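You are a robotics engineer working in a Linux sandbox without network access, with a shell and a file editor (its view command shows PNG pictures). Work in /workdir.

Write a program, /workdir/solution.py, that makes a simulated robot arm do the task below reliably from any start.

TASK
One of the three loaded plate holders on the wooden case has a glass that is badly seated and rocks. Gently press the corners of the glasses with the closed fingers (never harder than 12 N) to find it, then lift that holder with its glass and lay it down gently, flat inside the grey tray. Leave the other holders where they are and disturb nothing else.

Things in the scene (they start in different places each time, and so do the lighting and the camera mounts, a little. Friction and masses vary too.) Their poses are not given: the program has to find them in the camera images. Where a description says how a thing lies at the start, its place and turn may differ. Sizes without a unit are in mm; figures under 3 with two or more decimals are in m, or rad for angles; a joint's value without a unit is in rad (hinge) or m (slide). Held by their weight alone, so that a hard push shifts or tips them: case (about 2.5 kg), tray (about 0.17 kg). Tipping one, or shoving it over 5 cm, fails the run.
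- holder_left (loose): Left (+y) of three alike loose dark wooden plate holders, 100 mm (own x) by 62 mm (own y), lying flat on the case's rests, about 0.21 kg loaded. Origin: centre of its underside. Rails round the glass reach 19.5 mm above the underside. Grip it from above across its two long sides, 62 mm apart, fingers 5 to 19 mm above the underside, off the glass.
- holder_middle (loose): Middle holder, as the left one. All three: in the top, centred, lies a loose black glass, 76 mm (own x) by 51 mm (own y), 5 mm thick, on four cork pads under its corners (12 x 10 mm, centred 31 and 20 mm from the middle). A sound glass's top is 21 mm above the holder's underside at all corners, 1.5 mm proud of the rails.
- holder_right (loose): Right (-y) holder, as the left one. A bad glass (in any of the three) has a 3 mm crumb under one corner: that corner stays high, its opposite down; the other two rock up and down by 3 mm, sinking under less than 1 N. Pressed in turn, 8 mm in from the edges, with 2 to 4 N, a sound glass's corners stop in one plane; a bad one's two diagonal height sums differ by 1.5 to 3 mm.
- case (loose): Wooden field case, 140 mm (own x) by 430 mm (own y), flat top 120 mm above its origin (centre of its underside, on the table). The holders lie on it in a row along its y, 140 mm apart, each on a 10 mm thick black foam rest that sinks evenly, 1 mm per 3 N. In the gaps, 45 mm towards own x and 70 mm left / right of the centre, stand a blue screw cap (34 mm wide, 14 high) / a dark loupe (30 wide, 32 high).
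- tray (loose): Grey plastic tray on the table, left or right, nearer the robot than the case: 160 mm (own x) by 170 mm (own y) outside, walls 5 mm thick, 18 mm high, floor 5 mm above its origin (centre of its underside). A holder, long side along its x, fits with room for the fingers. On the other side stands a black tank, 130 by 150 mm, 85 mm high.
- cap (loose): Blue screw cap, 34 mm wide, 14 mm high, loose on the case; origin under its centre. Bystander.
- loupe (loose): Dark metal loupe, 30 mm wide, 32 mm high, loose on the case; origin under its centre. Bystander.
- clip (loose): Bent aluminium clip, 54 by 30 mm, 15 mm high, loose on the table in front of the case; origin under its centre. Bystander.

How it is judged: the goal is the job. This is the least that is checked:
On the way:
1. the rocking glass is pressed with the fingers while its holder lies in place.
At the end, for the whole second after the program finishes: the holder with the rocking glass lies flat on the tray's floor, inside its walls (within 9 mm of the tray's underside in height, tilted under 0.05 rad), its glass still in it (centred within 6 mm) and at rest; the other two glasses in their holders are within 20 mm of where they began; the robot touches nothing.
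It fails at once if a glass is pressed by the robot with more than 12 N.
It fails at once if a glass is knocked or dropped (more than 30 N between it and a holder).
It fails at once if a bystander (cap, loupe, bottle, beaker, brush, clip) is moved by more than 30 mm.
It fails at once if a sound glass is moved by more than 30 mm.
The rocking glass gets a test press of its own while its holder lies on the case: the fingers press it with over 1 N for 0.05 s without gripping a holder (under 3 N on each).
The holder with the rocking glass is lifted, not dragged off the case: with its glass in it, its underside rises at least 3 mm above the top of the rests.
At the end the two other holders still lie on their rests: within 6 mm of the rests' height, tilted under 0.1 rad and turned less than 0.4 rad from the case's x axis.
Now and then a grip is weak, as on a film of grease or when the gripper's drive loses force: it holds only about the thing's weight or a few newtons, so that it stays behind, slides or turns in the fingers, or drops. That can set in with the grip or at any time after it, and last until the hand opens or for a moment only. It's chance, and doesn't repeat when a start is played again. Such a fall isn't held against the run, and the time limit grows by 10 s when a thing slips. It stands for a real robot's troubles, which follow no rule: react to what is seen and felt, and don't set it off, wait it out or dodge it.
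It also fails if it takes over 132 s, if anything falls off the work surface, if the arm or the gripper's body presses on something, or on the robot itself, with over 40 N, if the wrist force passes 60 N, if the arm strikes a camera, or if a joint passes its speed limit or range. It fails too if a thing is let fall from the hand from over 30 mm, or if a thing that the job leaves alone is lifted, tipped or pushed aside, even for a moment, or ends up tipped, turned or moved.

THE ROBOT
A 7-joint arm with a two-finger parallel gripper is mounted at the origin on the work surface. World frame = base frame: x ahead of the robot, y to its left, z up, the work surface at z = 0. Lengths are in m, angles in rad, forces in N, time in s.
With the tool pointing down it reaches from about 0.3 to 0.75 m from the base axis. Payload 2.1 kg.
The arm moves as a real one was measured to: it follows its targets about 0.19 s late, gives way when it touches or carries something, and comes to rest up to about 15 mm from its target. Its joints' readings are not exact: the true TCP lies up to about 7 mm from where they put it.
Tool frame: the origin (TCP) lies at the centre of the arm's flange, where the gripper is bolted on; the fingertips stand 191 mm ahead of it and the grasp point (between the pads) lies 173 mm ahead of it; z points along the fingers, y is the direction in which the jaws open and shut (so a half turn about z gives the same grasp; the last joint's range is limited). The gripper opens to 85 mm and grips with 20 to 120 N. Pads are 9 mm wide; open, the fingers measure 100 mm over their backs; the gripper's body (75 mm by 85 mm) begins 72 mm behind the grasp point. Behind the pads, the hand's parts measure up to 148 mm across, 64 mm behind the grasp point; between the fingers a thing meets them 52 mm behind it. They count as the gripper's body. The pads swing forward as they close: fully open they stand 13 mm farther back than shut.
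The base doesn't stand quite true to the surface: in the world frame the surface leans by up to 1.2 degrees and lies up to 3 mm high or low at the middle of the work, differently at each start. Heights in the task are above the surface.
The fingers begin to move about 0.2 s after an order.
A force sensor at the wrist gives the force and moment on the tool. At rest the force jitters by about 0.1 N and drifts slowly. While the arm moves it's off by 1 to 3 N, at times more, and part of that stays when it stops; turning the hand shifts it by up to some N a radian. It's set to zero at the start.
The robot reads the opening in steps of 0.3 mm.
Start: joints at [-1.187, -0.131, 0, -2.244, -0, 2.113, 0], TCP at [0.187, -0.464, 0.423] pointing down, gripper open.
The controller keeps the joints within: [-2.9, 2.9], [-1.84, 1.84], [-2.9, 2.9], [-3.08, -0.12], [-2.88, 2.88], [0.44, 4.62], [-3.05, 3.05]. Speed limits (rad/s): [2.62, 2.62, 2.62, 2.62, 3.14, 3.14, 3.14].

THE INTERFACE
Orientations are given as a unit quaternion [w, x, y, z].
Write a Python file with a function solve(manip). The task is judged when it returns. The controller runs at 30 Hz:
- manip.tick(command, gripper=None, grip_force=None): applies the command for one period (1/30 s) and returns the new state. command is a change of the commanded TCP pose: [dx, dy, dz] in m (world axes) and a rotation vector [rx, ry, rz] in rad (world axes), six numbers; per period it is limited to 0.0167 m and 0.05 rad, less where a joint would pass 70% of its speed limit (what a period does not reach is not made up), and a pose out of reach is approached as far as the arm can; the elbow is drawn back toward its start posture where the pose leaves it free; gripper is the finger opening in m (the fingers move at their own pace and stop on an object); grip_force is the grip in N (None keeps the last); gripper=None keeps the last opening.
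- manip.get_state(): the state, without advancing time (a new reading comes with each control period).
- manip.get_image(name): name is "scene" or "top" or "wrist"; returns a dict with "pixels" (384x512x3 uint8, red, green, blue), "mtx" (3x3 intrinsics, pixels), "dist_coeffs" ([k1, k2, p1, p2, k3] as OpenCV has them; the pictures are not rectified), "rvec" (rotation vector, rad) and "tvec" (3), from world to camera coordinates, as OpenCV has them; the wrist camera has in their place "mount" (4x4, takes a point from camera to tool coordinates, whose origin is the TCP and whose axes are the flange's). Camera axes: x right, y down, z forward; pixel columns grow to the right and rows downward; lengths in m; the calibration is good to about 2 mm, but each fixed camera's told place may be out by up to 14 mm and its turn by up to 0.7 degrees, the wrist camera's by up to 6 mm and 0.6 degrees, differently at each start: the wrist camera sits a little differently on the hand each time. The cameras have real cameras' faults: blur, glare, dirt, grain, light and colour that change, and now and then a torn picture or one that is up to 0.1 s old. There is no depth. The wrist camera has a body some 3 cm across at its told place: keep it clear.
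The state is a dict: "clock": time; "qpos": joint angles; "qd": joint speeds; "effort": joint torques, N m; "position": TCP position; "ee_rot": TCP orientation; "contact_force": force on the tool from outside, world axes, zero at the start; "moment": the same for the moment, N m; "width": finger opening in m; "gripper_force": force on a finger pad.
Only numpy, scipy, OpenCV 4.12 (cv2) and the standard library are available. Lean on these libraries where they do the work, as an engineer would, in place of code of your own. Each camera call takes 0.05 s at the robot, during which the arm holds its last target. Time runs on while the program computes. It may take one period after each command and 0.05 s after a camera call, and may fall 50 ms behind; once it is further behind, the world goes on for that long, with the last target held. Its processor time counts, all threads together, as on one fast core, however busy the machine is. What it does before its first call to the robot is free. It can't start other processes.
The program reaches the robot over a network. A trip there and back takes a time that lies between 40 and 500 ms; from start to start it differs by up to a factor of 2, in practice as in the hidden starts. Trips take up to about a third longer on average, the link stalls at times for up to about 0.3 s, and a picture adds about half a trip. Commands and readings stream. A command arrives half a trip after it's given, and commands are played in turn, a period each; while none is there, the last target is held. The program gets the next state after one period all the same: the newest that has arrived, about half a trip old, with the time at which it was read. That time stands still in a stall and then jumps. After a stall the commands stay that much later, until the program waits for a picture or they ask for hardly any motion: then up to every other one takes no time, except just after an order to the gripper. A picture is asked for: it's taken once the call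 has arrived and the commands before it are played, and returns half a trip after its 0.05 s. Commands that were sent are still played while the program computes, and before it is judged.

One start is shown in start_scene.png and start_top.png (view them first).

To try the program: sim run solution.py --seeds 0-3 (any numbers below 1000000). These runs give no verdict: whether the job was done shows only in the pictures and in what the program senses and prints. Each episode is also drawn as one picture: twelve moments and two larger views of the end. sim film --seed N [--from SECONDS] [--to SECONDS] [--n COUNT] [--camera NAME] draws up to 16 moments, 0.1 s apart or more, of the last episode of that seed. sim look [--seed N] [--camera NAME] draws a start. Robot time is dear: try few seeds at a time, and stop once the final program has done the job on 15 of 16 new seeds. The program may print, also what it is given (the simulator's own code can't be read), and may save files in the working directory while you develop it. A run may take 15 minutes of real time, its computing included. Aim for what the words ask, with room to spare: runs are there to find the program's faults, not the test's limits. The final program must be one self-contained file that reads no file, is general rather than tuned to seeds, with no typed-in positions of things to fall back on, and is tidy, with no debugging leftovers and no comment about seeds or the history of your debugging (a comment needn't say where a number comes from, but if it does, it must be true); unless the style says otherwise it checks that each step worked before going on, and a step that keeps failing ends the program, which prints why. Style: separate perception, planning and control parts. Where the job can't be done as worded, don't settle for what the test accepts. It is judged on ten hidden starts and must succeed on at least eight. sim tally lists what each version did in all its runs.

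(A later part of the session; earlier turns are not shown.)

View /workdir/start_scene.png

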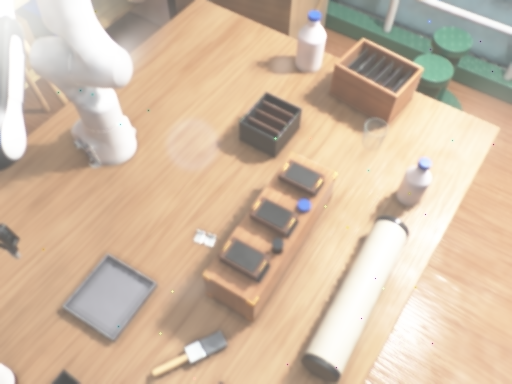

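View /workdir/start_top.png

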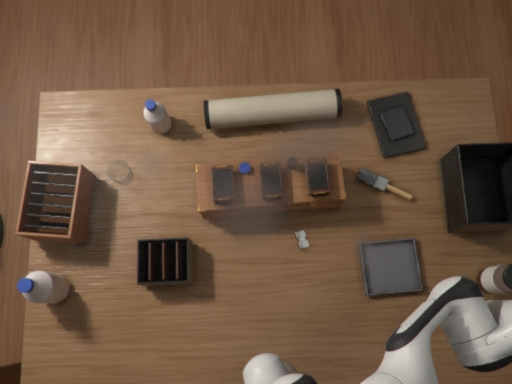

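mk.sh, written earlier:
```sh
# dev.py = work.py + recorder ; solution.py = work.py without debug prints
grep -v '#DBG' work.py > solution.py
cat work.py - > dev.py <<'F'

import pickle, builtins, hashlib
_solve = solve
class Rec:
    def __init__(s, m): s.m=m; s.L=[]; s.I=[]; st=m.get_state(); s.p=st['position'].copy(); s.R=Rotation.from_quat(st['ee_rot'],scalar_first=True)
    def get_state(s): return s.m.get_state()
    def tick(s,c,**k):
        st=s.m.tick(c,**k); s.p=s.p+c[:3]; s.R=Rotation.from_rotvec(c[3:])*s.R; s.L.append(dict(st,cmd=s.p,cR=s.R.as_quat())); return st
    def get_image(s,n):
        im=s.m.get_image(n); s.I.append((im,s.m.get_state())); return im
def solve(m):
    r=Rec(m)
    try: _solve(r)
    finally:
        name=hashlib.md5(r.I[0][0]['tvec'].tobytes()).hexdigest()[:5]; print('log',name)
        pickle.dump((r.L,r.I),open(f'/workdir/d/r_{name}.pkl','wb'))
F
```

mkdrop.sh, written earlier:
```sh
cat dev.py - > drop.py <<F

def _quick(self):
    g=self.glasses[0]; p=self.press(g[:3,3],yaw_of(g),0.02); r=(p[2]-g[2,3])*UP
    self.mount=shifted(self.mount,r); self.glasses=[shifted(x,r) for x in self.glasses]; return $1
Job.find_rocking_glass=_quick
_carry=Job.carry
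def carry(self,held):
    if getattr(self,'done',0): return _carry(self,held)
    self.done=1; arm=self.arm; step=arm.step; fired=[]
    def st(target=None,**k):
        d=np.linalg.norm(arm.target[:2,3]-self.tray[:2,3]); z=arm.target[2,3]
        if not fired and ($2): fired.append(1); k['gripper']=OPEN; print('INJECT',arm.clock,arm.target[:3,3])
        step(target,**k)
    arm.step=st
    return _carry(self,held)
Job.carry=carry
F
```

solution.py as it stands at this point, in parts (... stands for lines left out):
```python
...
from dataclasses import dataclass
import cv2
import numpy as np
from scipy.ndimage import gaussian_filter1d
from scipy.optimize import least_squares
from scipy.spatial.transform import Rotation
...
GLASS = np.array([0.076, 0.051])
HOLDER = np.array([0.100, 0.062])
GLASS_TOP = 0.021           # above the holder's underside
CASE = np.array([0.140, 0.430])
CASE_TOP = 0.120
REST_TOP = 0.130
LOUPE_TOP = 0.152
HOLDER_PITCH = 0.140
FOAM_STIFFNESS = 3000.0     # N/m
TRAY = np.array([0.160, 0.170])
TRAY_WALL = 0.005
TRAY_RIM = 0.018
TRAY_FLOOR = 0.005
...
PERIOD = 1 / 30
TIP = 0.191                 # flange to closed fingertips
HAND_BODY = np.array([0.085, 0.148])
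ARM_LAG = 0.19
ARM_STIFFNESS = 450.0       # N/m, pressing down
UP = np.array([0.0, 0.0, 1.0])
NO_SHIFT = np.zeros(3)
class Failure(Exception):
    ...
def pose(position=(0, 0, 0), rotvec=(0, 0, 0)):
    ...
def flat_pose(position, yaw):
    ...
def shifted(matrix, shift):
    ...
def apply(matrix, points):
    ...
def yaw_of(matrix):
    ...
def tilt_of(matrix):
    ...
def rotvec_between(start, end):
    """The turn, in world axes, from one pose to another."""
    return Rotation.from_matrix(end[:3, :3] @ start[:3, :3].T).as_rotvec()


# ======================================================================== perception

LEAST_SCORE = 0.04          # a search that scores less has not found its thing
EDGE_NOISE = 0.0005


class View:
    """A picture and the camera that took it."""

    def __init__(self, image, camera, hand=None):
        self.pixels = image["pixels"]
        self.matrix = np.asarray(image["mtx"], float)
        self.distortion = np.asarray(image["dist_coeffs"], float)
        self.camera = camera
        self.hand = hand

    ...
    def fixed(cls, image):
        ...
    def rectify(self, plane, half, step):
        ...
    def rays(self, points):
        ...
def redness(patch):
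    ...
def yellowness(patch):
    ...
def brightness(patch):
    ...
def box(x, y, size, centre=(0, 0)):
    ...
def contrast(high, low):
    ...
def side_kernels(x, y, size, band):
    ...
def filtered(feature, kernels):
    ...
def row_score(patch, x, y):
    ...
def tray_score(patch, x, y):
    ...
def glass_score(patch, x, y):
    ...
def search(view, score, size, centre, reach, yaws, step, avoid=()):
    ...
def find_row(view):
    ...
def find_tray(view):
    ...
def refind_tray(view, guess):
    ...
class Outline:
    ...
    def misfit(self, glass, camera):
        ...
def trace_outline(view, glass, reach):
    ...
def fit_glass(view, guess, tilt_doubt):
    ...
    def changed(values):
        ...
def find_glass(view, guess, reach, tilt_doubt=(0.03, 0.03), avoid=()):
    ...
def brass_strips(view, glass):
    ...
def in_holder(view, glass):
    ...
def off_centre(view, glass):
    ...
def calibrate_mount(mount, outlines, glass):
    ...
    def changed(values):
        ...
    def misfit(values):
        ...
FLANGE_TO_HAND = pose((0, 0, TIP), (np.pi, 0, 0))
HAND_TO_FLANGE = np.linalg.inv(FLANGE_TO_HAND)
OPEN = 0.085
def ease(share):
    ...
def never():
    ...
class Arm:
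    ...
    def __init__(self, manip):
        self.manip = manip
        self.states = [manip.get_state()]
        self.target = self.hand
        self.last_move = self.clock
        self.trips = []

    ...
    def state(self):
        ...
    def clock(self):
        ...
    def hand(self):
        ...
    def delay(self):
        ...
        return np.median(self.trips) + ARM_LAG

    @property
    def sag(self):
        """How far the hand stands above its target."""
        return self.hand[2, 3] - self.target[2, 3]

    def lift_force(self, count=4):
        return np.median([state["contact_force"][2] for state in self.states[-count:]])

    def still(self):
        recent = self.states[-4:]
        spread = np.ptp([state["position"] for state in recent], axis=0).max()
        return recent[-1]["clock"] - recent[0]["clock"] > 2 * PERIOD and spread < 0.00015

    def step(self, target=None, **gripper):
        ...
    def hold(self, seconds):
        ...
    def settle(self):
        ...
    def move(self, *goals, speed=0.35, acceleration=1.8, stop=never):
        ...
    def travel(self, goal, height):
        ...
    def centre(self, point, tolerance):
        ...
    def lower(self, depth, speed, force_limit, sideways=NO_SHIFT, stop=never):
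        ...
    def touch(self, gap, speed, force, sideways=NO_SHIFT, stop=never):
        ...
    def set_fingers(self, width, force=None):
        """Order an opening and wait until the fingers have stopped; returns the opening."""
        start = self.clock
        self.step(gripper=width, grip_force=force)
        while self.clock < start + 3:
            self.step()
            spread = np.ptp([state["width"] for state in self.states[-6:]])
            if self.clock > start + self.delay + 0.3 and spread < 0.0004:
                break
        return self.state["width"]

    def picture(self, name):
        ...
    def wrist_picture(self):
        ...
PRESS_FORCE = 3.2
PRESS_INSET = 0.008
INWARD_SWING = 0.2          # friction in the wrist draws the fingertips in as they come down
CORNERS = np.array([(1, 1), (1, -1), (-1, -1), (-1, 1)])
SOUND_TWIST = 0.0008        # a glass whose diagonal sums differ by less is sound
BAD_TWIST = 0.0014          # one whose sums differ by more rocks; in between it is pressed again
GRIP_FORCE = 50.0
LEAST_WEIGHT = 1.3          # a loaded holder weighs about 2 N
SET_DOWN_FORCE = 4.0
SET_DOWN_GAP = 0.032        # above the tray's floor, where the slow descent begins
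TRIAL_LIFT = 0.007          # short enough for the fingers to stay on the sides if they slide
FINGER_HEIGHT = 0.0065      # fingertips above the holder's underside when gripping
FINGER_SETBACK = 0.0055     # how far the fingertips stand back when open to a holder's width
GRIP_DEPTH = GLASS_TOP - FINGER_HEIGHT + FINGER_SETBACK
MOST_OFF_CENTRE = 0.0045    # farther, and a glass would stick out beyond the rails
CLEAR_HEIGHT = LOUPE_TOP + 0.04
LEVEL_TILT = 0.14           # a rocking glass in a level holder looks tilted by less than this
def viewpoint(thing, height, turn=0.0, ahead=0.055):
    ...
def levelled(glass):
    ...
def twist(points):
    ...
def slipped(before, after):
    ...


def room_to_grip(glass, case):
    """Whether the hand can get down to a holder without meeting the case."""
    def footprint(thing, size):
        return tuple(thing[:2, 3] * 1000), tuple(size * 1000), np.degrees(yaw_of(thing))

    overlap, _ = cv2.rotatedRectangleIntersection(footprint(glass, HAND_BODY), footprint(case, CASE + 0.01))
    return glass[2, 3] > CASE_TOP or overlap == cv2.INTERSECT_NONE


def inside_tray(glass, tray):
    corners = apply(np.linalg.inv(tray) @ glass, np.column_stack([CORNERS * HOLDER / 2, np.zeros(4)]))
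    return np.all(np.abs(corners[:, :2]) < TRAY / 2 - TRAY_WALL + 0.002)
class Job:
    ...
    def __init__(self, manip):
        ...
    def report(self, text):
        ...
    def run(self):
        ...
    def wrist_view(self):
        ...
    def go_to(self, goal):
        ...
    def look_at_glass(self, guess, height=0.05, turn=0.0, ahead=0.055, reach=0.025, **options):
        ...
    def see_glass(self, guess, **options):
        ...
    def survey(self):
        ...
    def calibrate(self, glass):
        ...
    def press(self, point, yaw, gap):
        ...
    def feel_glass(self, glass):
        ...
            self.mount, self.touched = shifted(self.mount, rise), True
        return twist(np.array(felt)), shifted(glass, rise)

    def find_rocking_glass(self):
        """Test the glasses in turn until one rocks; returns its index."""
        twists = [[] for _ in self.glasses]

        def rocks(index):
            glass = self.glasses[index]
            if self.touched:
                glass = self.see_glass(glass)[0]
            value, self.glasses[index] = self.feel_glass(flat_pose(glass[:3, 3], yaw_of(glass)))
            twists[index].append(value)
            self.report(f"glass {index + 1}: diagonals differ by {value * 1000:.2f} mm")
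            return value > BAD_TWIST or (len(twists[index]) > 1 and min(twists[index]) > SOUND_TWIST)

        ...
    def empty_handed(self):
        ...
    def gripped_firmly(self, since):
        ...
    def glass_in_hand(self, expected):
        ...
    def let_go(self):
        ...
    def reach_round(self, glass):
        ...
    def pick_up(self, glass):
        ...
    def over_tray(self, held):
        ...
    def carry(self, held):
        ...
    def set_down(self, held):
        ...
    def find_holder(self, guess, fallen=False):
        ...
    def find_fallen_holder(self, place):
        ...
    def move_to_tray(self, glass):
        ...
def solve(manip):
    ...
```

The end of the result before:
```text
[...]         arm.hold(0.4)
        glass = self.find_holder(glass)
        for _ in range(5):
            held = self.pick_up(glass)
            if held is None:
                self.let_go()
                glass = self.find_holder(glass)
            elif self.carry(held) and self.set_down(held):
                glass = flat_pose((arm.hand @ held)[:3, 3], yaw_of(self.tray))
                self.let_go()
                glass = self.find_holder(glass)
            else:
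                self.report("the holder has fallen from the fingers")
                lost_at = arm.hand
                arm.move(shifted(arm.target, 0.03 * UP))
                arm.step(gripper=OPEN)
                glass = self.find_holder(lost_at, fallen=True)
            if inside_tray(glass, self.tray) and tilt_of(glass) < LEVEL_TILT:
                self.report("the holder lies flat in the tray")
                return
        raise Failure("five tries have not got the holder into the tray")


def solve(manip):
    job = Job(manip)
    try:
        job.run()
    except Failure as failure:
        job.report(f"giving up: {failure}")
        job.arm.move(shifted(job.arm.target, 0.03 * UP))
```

```bash
cd /workdir; python3 - <<'E'
s=open('work.py').read()
def rep(a,b):
    global s
    assert s.count(a)==1,a
    s=s.replace(a,b)
rep('have stopped; returns the opening."""','have stopped."""')
rep('''                break
        return self.state["width"]
''','''                break
''')
rep("    def lift_force(self, count=4):\n",'    def lift_force(self, count=4):\n        """The upward force on the hand: the median of the latest readings."""\n')
rep("        def rocks(index):\n",'        def rocks(index):\n            """Test one glass: it rocks on one plain result, or on doubtful ones repeated."""\n')
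rep('''    def __init__(self, image, camera, hand=None):''','''    def __init__(self, image, camera, hand=None):''')
rep('"""A picture and the camera that took it."""','"""A picture, the pose of the camera that took it and, for the wrist camera, the hand\'s."""')
rep("        self.trips = []\n","        self.trips = []             # the network's round trips, timed on the pictures\n")
rep("    overlap, _ = cv2.rotatedRectangleIntersection(footprint(glass, HAND_BODY), footprint(case, CASE + 0.01))","    overlap, _ = cv2.rotatedRectangleIntersection(footprint(glass, HAND_BODY),\n                                                  footprint(case, CASE + 0.01))")
open('work.py','w').write(s)
E
sh mk.sh; sim run solution.py --seeds 100-107
```

```text
seed 100: ran (68.73 s, 0.18 s of it while the program computed)
  peaks (forces smoothed over 0.04 s; joint_speed as a share of its limit): {'wrist_N': 7.2, 'joint_speed': 0.52}
  printed:
      12.3 s  tray at [ 0.351 -0.399], first holder at [ 0.591 -0.227]
      27.4 s  glass 1: diagonals differ by 0.18 mm
      45.9 s  glass 2: diagonals differ by 2.20 mm
      48.2 s  holder at [ 0.605 -0.091], its glass 0.0 mm off centre
      67.2 s  holder at [ 0.353 -0.397], its glass 0.2 mm off centre
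      67.2 s  the holder lies flat in the tray
seed 101: ran (89.49 s, 0.21 s of it while the program computed)
  peaks (forces smoothed over 0.04 s; joint_speed as a share of its limit): {'wrist_N': 4.58, 'joint_speed': 0.44}
  printed:
      15.0 s  tray at [0.441 0.279], first holder at [0.673 0.088]
      32.1 s  glass 1: diagonals differ by 0.02 mm
      49.9 s  glass 2: diagonals differ by 1.38 mm
      67.6 s  glass 2: diagonals differ by 1.58 mm
      69.8 s  holder at [ 0.691 -0.059], its glass 0.5 mm off centre
      88.0 s  holder at [0.442 0.275], its glass 0.5 mm off centre
      88.0 s  the holder lies flat in the tray
seed 102: ran (77.53 s, 0.17 s of it while the program computed)
  peaks (forces smoothed over 0.04 s; joint_speed as a share of its limit): {'wrist_N': 4.88, 'joint_speed': 0.5}
  printed:
      11.7 s  tray at [ 0.481 -0.347], first holder at [ 0.68  -0.164]
      24.9 s  glass 1: diagonals differ by 0.41 mm
      40.0 s  glass 2: diagonals differ by 0.08 mm
      56.7 s  glass 3: diagonals differ by 2.05 mm
      58.9 s  holder at [0.689 0.116], its glass 0.3 mm off centre
      76.1 s  holder at [ 0.481 -0.343], its glass 0.2 mm off centre
      76.1 s  the holder lies flat in the tray
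seed 103: ran (55.61 s, 0.05 s of it while the program computed)
  peaks (forces smoothed over 0.04 s; joint_speed as a share of its limit): {'wrist_N': 5.57, 'joint_speed': 0.37}
  printed:
      15.0 s  tray at [0.395 0.315], first holder at [0.61  0.122]
      33.5 s  glass 1: diagonals differ by 2.02 mm
      35.9 s  holder at [0.61  0.121], its glass 0.3 mm off centre
      54.1 s  holder at [0.396 0.312], its glass 0.8 mm off centre
      54.1 s  the holder lies flat in the tray
seed 104: ran (61.68 s, 0.06 s of it while the program computed)
  peaks (forces smoothed over 0.04 s; joint_speed as a share of its limit): {'wrist_N': 4.83, 'joint_speed': 0.56}
  printed:
      12.7 s  tray at [ 0.362 -0.39 ], first holder at [ 0.615 -0.174]
      30.0 s  glass 1: diagonals differ by 2.21 mm
      32.4 s  holder at [ 0.615 -0.174], its glass 0.2 mm off centre
      38.6 s  the fingers have no firm grip on the holder's sides
      41.6 s  holder at [ 0.615 -0.175], its glass 0.0 mm off centre
      60.2 s  holder at [ 0.363 -0.386], its glass 0.0 mm off centre
      60.2 s  the holder lies flat in the tray
seed 105: ran (52.43 s, 0.12 s of it while the program computed)
  peaks (forces smoothed over 0.04 s; joint_speed as a share of its limit): {'wrist_N': 7.34, 'joint_speed': 0.54}
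  printed:
      13.3 s  tray at [ 0.436 -0.264], first holder at [ 0.654 -0.029]
      30.1 s  glass 1: diagonals differ by 1.89 mm
      32.6 s  holder at [ 0.655 -0.029], its glass 0.0 mm off centre
      50.9 s  holder at [ 0.438 -0.262], its glass 0.2 mm off centre
      50.9 s  the holder lies flat in the tray
seed 106: ran (70.07 s, 0.12 s of it while the program computed)
  peaks (forces smoothed over 0.04 s; joint_speed as a share of its limit): {'wrist_N': 7.97, 'joint_speed': 0.35}
  printed:
      14.6 s  tray at [0.392 0.326], first holder at [0.627 0.114]
      30.1 s  glass 1: diagonals differ by 0.27 mm
      48.1 s  glass 2: diagonals differ by 1.79 mm
      50.3 s  holder at [ 0.614 -0.028], its glass 0.0 mm off centre
      68.6 s  holder at [0.393 0.323], its glass 0.5 mm off centre
      68.6 s  the holder lies flat in the tray
seed 107: ran (53.23 s, 0.07 s of it while the program computed)
  peaks (forces smoothed over 0.04 s; joint_speed as a share of its limit): {'wrist_N': 6.32, 'joint_speed': 0.36}
  printed:
      14.2 s  tray at [0.335 0.328], first holder at [0.554 0.114]
      31.4 s  glass 1: diagonals differ by 1.57 mm
      33.7 s  holder at [0.555 0.114], its glass 0.5 mm off centre
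      51.8 s  holder at [0.337 0.326], its glass 0.0 mm off centre
      51.8 s  the holder lies flat in the tray
seed 100 drawn, picture: /workdir/pics/film_30_100.png
seed 101 drawn, picture: /workdir/pics/film_30_101.png
seed 102 drawn, picture: /workdir/pics/film_30_102.png
seed 103 drawn, picture: /workdir/pics/film_30_103.png
seed 104 drawn, picture: /workdir/pics/film_30_104.png
seed 105 drawn, picture: /workdir/pics/film_30_105.png
seed 106 drawn, picture: /workdir/pics/film_30_106.png
seed 107 drawn, picture: /workdir/pics/film_30_107.png
8 run
```

```bash
cd /workdir; sim run solution.py --seeds 108-115 | tee d/o2.txt; python3 - <<'E'
import cv2,glob,numpy as np
for k,r in enumerate((range(100,108),range(108,116))):
    o=[]
    for s in r:
        b=cv2.imread(sorted(glob.glob(f'pics/film_*_{s}.png'))[-1])[675:]
        b=cv2.resize(b,None,fx=.75,fy=.75,interpolation=cv2.INTER_AREA);cv2.putText(b,str(s),(5,40),0,.8,(0,255,0),2);o.append(b)
    cv2.imwrite(f'd/end{k}.png',np.vstack([np.hstack(o[i:i+2]) for i in range(0,8,2)]))
E
```

View /workdir/d/end0.png

View /workdir/d/end1.png

```text
seed 108: ran (53.08 s, 0.07 s of it while the program computed)
  peaks (forces smoothed over 0.04 s; joint_speed as a share of its limit): {'wrist_N': 5.64, 'joint_speed': 0.56}
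  printed:
      12.9 s  tray at [ 0.35 -0.37], first holder at [ 0.588 -0.181]
      30.7 s  glass 1: diagonals differ by 1.60 mm
      33.1 s  holder at [ 0.589 -0.183], its glass 0.3 mm off centre
      51.6 s  holder at [ 0.351 -0.369], its glass 0.2 mm off centre
      51.6 s  the holder lies flat in the tray
seed 109: ran (64.28 s, 0.14 s of it while the program computed)
  peaks (forces smoothed over 0.04 s; joint_speed as a share of its limit): {'wrist_N': 7.3, 'joint_speed': 0.57}
  printed:
      11.9 s  tray at [ 0.375 -0.36 ], first holder at [ 0.614 -0.163]
      27.2 s  glass 1: diagonals differ by 0.14 mm
      44.1 s  glass 2: diagonals differ by 1.64 mm
      46.3 s  holder at [ 0.616 -0.015], its glass 0.2 mm off centre
      62.9 s  holder at [ 0.377 -0.358], its glass 0.2 mm off centre
      62.9 s  the holder lies flat in the tray
seed 110: ran (71.63 s, 0.13 s of it while the program computed)
  peaks (forces smoothed over 0.04 s; joint_speed as a share of its limit): {'wrist_N': 6.52, 'joint_speed': 0.54}
  printed:
      13.6 s  tray at [ 0.416 -0.205], first holder at [ 0.655 -0.028]
      29.5 s  glass 1: diagonals differ by 0.04 mm
      48.8 s  glass 2: diagonals differ by 1.82 mm
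      51.2 s  holder at [0.656 0.112], its glass 0.0 mm off centre
      70.1 s  holder at [ 0.417 -0.204], its glass 0.0 mm off centre
      70.1 s  the holder lies flat in the tray
seed 111: ran (52.63 s, 0.19 s of it while the program computed)
  peaks (forces smoothed over 0.04 s; joint_speed as a share of its limit): {'wrist_N': 4.32, 'joint_speed': 0.35}
  printed:
      14.9 s  tray at [0.402 0.393], first holder at [0.62  0.202]
      32.0 s  glass 1: diagonals differ by 2.25 mm
      34.2 s  holder at [0.62  0.201], its glass 0.2 mm off centre
      51.2 s  holder at [0.402 0.389], its glass 0.2 mm off centre
      51.2 s  the holder lies flat in the tray
seed 112: ran (93.57 s, 0.16 s of it while the program computed)
  peaks (forces smoothed over 0.04 s; joint_speed as a share of its limit): {'wrist_N': 9.32, 'joint_speed': 0.57}
  printed:
      13.4 s  tray at [ 0.344 -0.279], first holder at [ 0.525 -0.054]
      31.4 s  glass 1: diagonals differ by 0.07 mm
      48.6 s  glass 2: diagonals differ by 0.08 mm
      68.7 s  glass 3: diagonals differ by 2.30 mm
      71.2 s  holder at [0.533 0.226], its glass 0.8 mm off centre
      92.1 s  holder at [ 0.347 -0.28 ], its glass 0.2 mm off centre
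      92.1 s  the holder lies flat in the tray
seed 113: ran (86.98 s, 0.18 s of it while the program computed)
  peaks (forces smoothed over 0.04 s; joint_speed as a share of its limit): {'wrist_N': 8.63, 'joint_speed': 0.52}
  printed:
      13.5 s  tray at [ 0.342 -0.303], first holder at [ 0.548 -0.127]
      29.6 s  glass 1: diagonals differ by 0.16 mm
      46.6 s  glass 2: diagonals differ by 0.03 mm
      64.6 s  glass 3: diagonals differ by 2.17 mm
      66.9 s  holder at [0.544 0.163], its glass 0.0 mm off centre
      85.5 s  holder at [ 0.345 -0.302], its glass 0.5 mm off centre
      85.5 s  the holder lies flat in the tray
seed 114: ran (93.71 s, 0.12 s of it while the program computed)
  peaks (forces smoothed over 0.04 s; joint_speed as a share of its limit): {'wrist_N': 6.33, 'joint_speed': 0.35}
  printed:
      15.0 s  tray at [0.317 0.298], first holder at [0.546 0.117]
      30.9 s  glass 1: diagonals differ by 0.17 mm
      49.6 s  glass 2: diagonals differ by 0.06 mm
      69.4 s  glass 3: diagonals differ by 1.98 mm
      71.9 s  holder at [ 0.558 -0.171], its glass 0.3 mm off centre
      92.2 s  holder at [0.319 0.298], its glass 0.2 mm off centre
      92.2 s  the holder lies flat in the tray
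seed 115: ran (69.0 s, 0.11 s of it while the program computed)
  peaks (forces smoothed over 0.04 s; joint_speed as a share of its limit): {'wrist_N': 5.61, 'joint_speed': 0.36}
  printed:
      14.6 s  tray at [0.313 0.291], first holder at [0.546 0.122]
      30.4 s  glass 1: diagonals differ by 0.01 mm
      47.6 s  glass 2: diagonals differ by 1.90 mm
      49.9 s  holder at [ 0.559 -0.016], its glass 0.0 mm off centre
      67.5 s  holder at [0.316 0.291], its glass 0.0 mm off centre
      67.5 s  the holder lies flat in the tray
seed 108 drawn, picture: /workdir/pics/film_38_108.png
seed 109 drawn, picture: /workdir/pics/film_38_109.png
seed 110 drawn, picture: /workdir/pics/film_38_110.png
seed 111 drawn, picture: /workdir/pics/film_38_111.png
seed 112 drawn, picture: /workdir/pics/film_38_112.png
seed 113 drawn, picture: /workdir/pics/film_38_113.png
seed 114 drawn, picture: /workdir/pics/film_38_114.png
seed 115 drawn, picture: /workdir/pics/film_38_115.png
8 run
```

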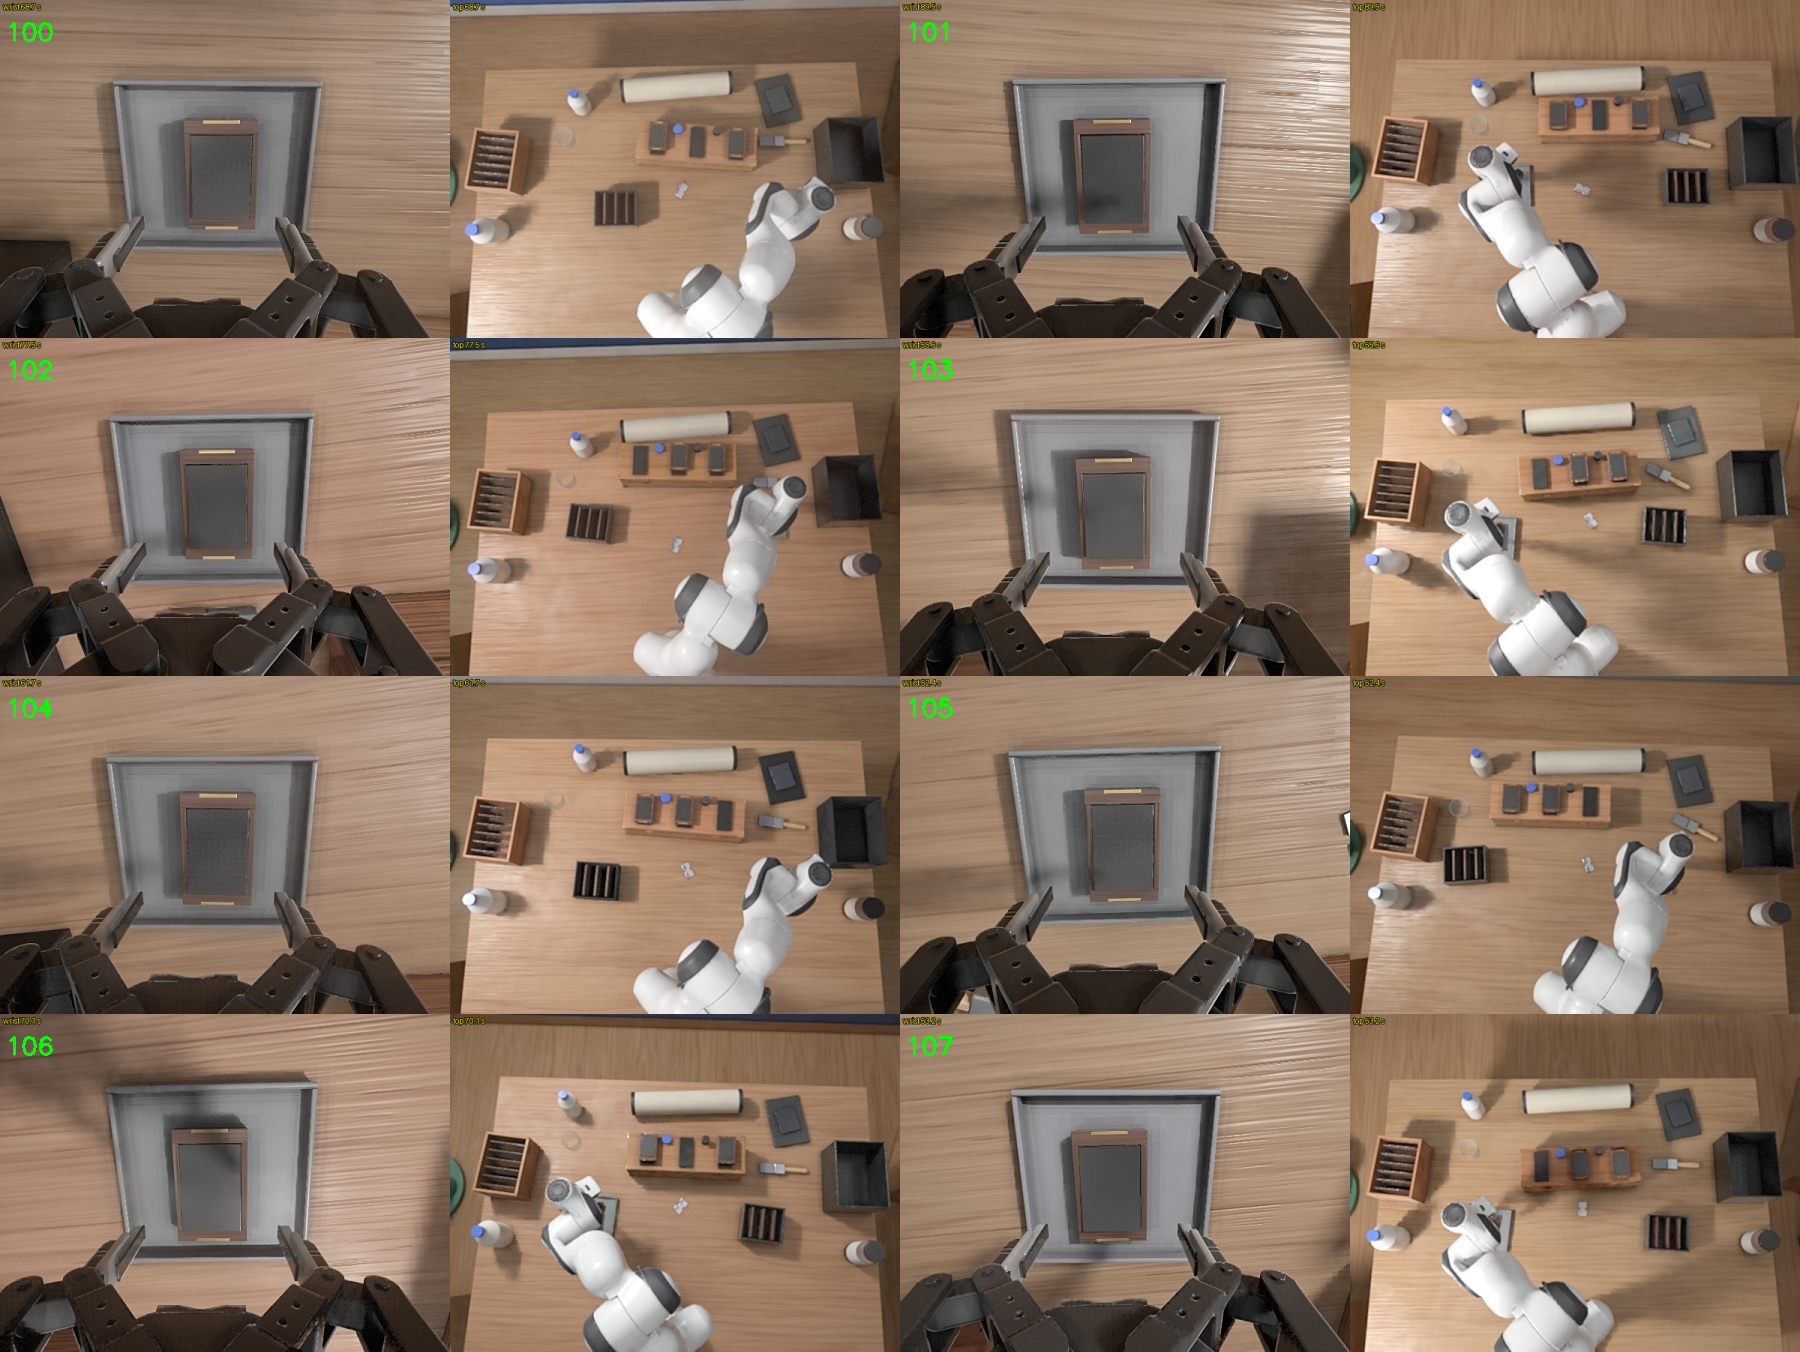

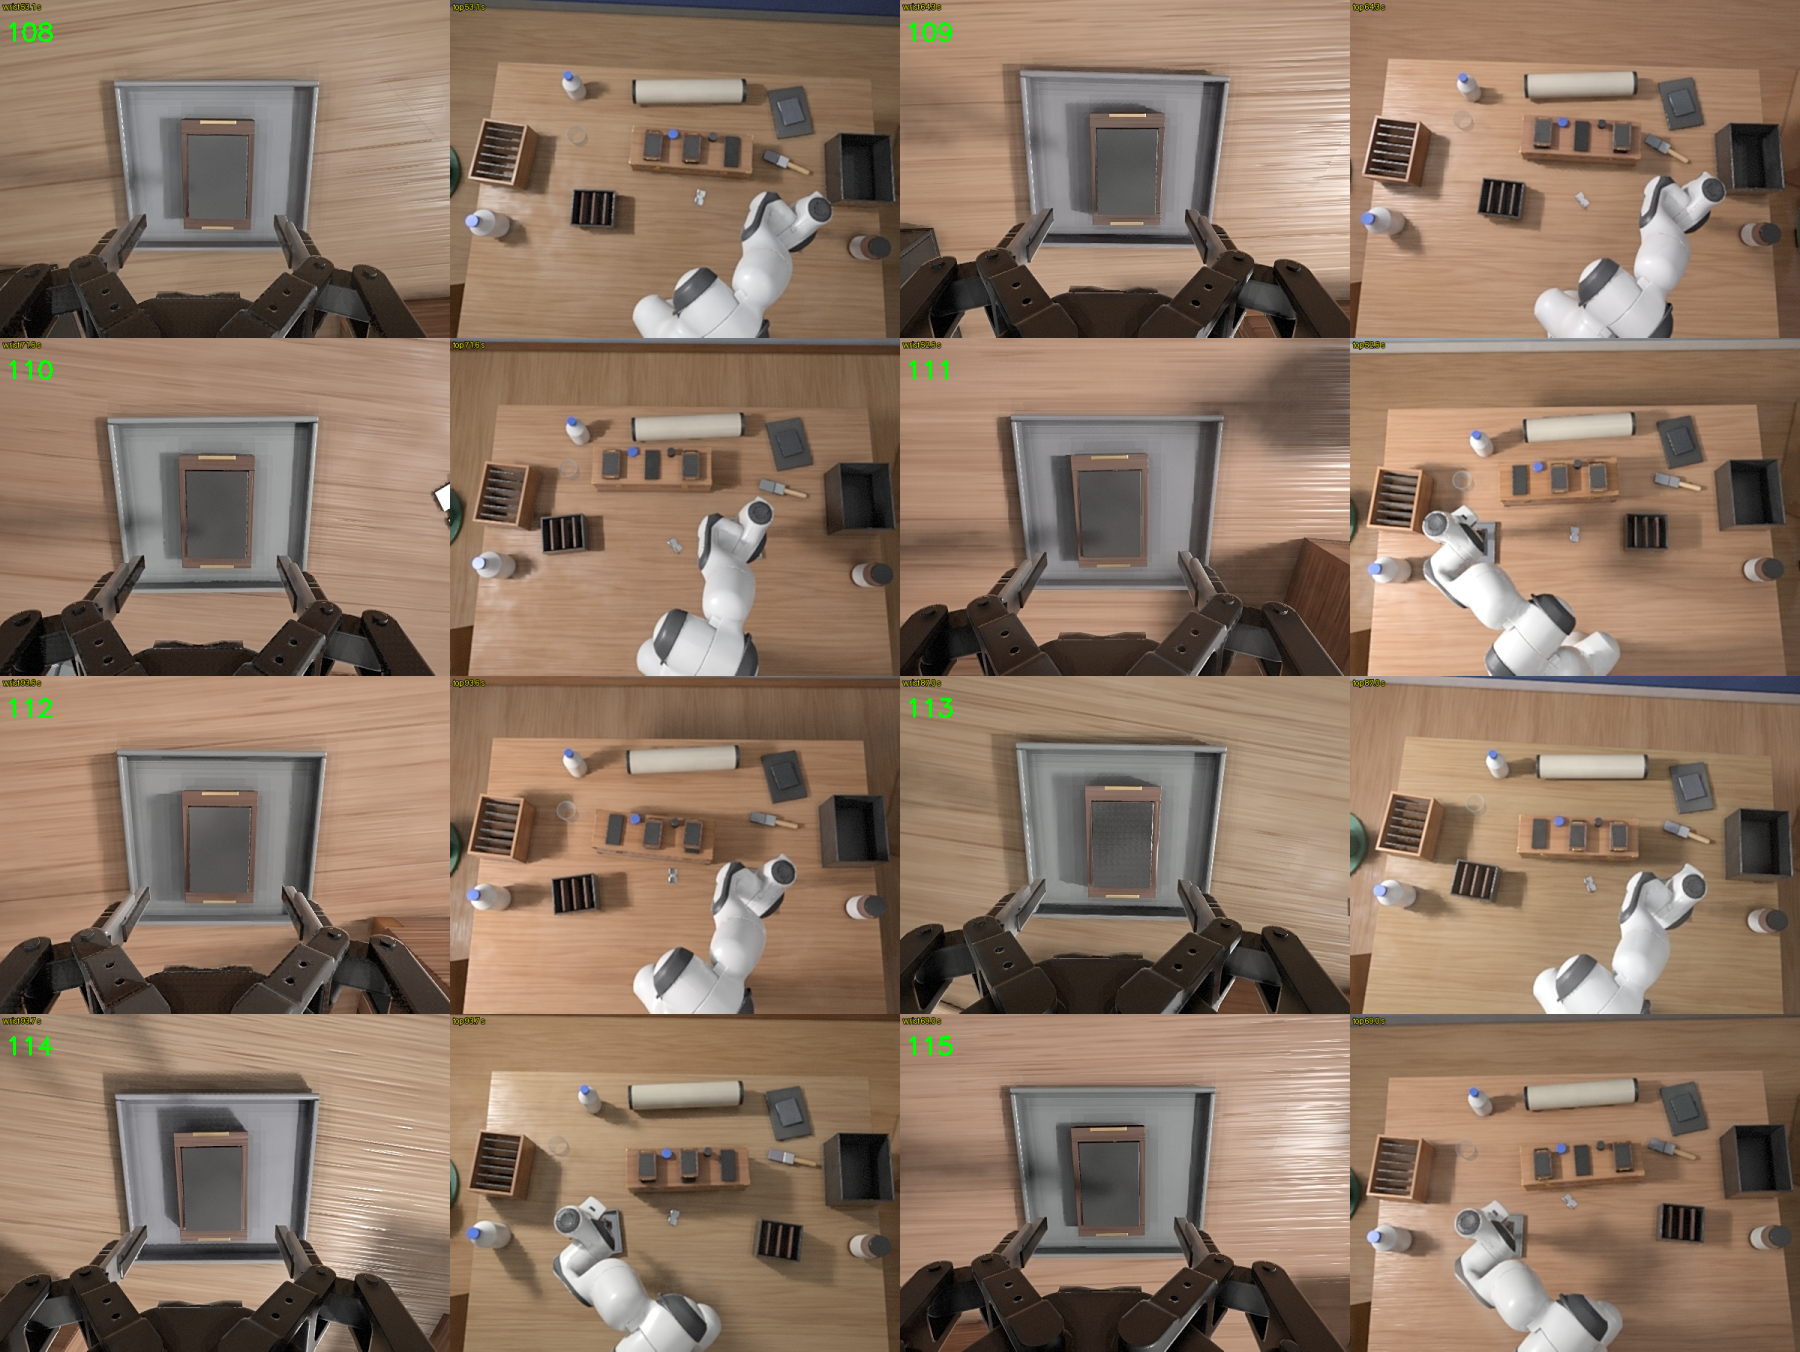

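```bash
cd /workdir; sh mkdrop.sh 1 "z<0.034"; cat >> drop.py <<'E'
_over=Job.over_tray
def over(self,held):
    g=_over(self,held)
    if getattr(self,'n',0): return g
    self.n=1
    return shifted(g,(0,0,-0.008))@(pose((0.01,0.07,0),(0,0,.3)) if self.tray[1,3]<0 else pose((-0.15,0,0),(0,0,.7)))
Job.over_tray=over
E
sim run drop.py --seeds 3-4 | grep -E ' s  |seed|peaks|INJECT|Error|lift|grip' | cut -c1-190; grep -nE 'DBG|seed|pickle|open\(' solution.py; wc -l solution.py; awk 'length>110' solution.py | wc -l; sim tally
```

```text
seed 3: ran (58.14 s, 0.41 s of it while the program computed)
  peaks (forces smoothed over 0.04 s; joint_speed as a share of its limit): {'wrist_N': 13.33, 'joint_speed': 0.37}
      14.0 s  tray at [0.472 0.334], first holder at [0.651 0.139]
      21.8 s  holder at [ 0.665 -0.005], its glass 0.0 mm off centre
       grip [0.  1.1 0.3] 0.042836618272803495
       lift 0.005480466954240426 2.0202486342223605 (array([-0. , -0. ,  0.2]), array([ 0.   , -0.002,  0.002])) 55.18955347593874 0.058935999999999995
    INJECT 32.1 [0.32230246 0.32334651 0.03339472]
      33.5 s  the holder has fallen from the fingers
      39.7 s  holder at [0.318 0.319], its glass 0.3 mm off centre
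       grip [-0.8 -0.8  0.6] 0.020398156076659735
       lift 0.006462734172447526 1.949278064779599 (array([-0.1, -0. ,  0. ]), array([-0.   ,  0.001, -0.001])) 52.17755932768341 0.059213999999999996
      56.6 s  holder at [0.469 0.331], its glass 0.5 mm off centre
      56.6 s  the holder lies flat in the tray
seed 4: ran (63.32 s, 0.36 s of it while the program computed)
  peaks (forces smoothed over 0.04 s; joint_speed as a share of its limit): {'wrist_N': 9.87, 'joint_speed': 0.55}
      12.3 s  tray at [ 0.369 -0.228], first holder at [ 0.61  -0.044]
      19.1 s  holder at [0.629 0.093], its glass 0.3 mm off centre
       grip [ 0.1 -0.7  0.1] 0.03739583735759888
       lift 0.005030755365028811 2.303693618421605 (array([ 0.1,  0. , -0.1]), array([-0.001, -0.004, -0.001])) 54.090030858114915 0.059213999999999996
    INJECT 29.1417 [ 0.38003723 -0.15712521  0.03325506]
      30.5 s  the holder has fallen from the fingers
      36.1 s  holder at [ 0.374 -0.166], its glass 0.5 mm off centre
       grip [-0.2  0.2  0.6] 0.07601730474165969
      42.5 s  the fingers have no firm grip on the holder's sides
      45.0 s  holder at [ 0.375 -0.168], its glass 0.8 mm off centre
       grip [ 0.9  1.8 -0.1] 0.19945484872944652
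       lift 0.005984218030466615 2.1390250664695722 (array([ 0.1, -0.1, -0.1]), array([ 0.003, -0.006,  0.001])) 54.32535259251331 0.059491999999999996
      61.8 s  holder at [ 0.371 -0.227], its glass 0.0 mm off centre
      61.8 s  the holder lies flat in the tray
seed 3 drawn, picture: /workdir/pics/film_40_3.png
seed 4 drawn, picture: /workdir/pics/film_40_4.png
874 solution.py
0
version 1, e1.py: 2 runs, on seeds 0-1; peak wrist force 0 N, highest fall 0 mm, largest shift of a thing to be left alone 0 mm
version 2, e2.py: 1 runs, on seeds 1; peak wrist force 7 N, highest fall 0 mm, largest shift of a thing to be left alone 0 mm
version 3, dev.py: 2 runs, on seeds 1-2; peak wrist force 6 N, highest fall 5 mm, largest shift of a thing to be left alone 1 mm
version 4, dev.py: 4 runs, on seeds 3-6; peak wrist force 9 N, highest fall 3 mm, largest shift of a thing to be left alone 0 mm
version 5, dev.py: 6 runs, on seeds 7-12; peak wrist force 8 N, highest fall 3 mm, largest shift of a thing to be left alone 0 mm
version 6, drop.py: 2 runs, on seeds 3-4; peak wrist force 35 N, highest fall 131 mm, largest shift of a thing to be left alone 368 mm
version 7, drop.py: 2 runs, on seeds 6-7; peak wrist force 6 N, highest fall 106 mm, largest shift of a thing to be left alone 0 mm
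version 8, drop.py: 1 runs, on seeds 7; peak wrist force 5 N, highest fall 4 mm, largest shift of a thing to be left alone 0 mm
version 9, drop.py: 2 runs, on seeds 3-4; peak wrist force 13 N, highest fall 9 mm, largest shift of a thing to be left alone 429 mm
version 10, solution.py as it stands: 16 runs, on seeds 100-115; peak wrist force 9 N, highest fall 4 mm, largest shift of a thing to be left alone 1 mm
version 11, drop.py: 2 runs, on seeds 3-4; peak wrist force 13 N, highest fall 9 mm, largest shift of a thing to be left alone 429 mm
```

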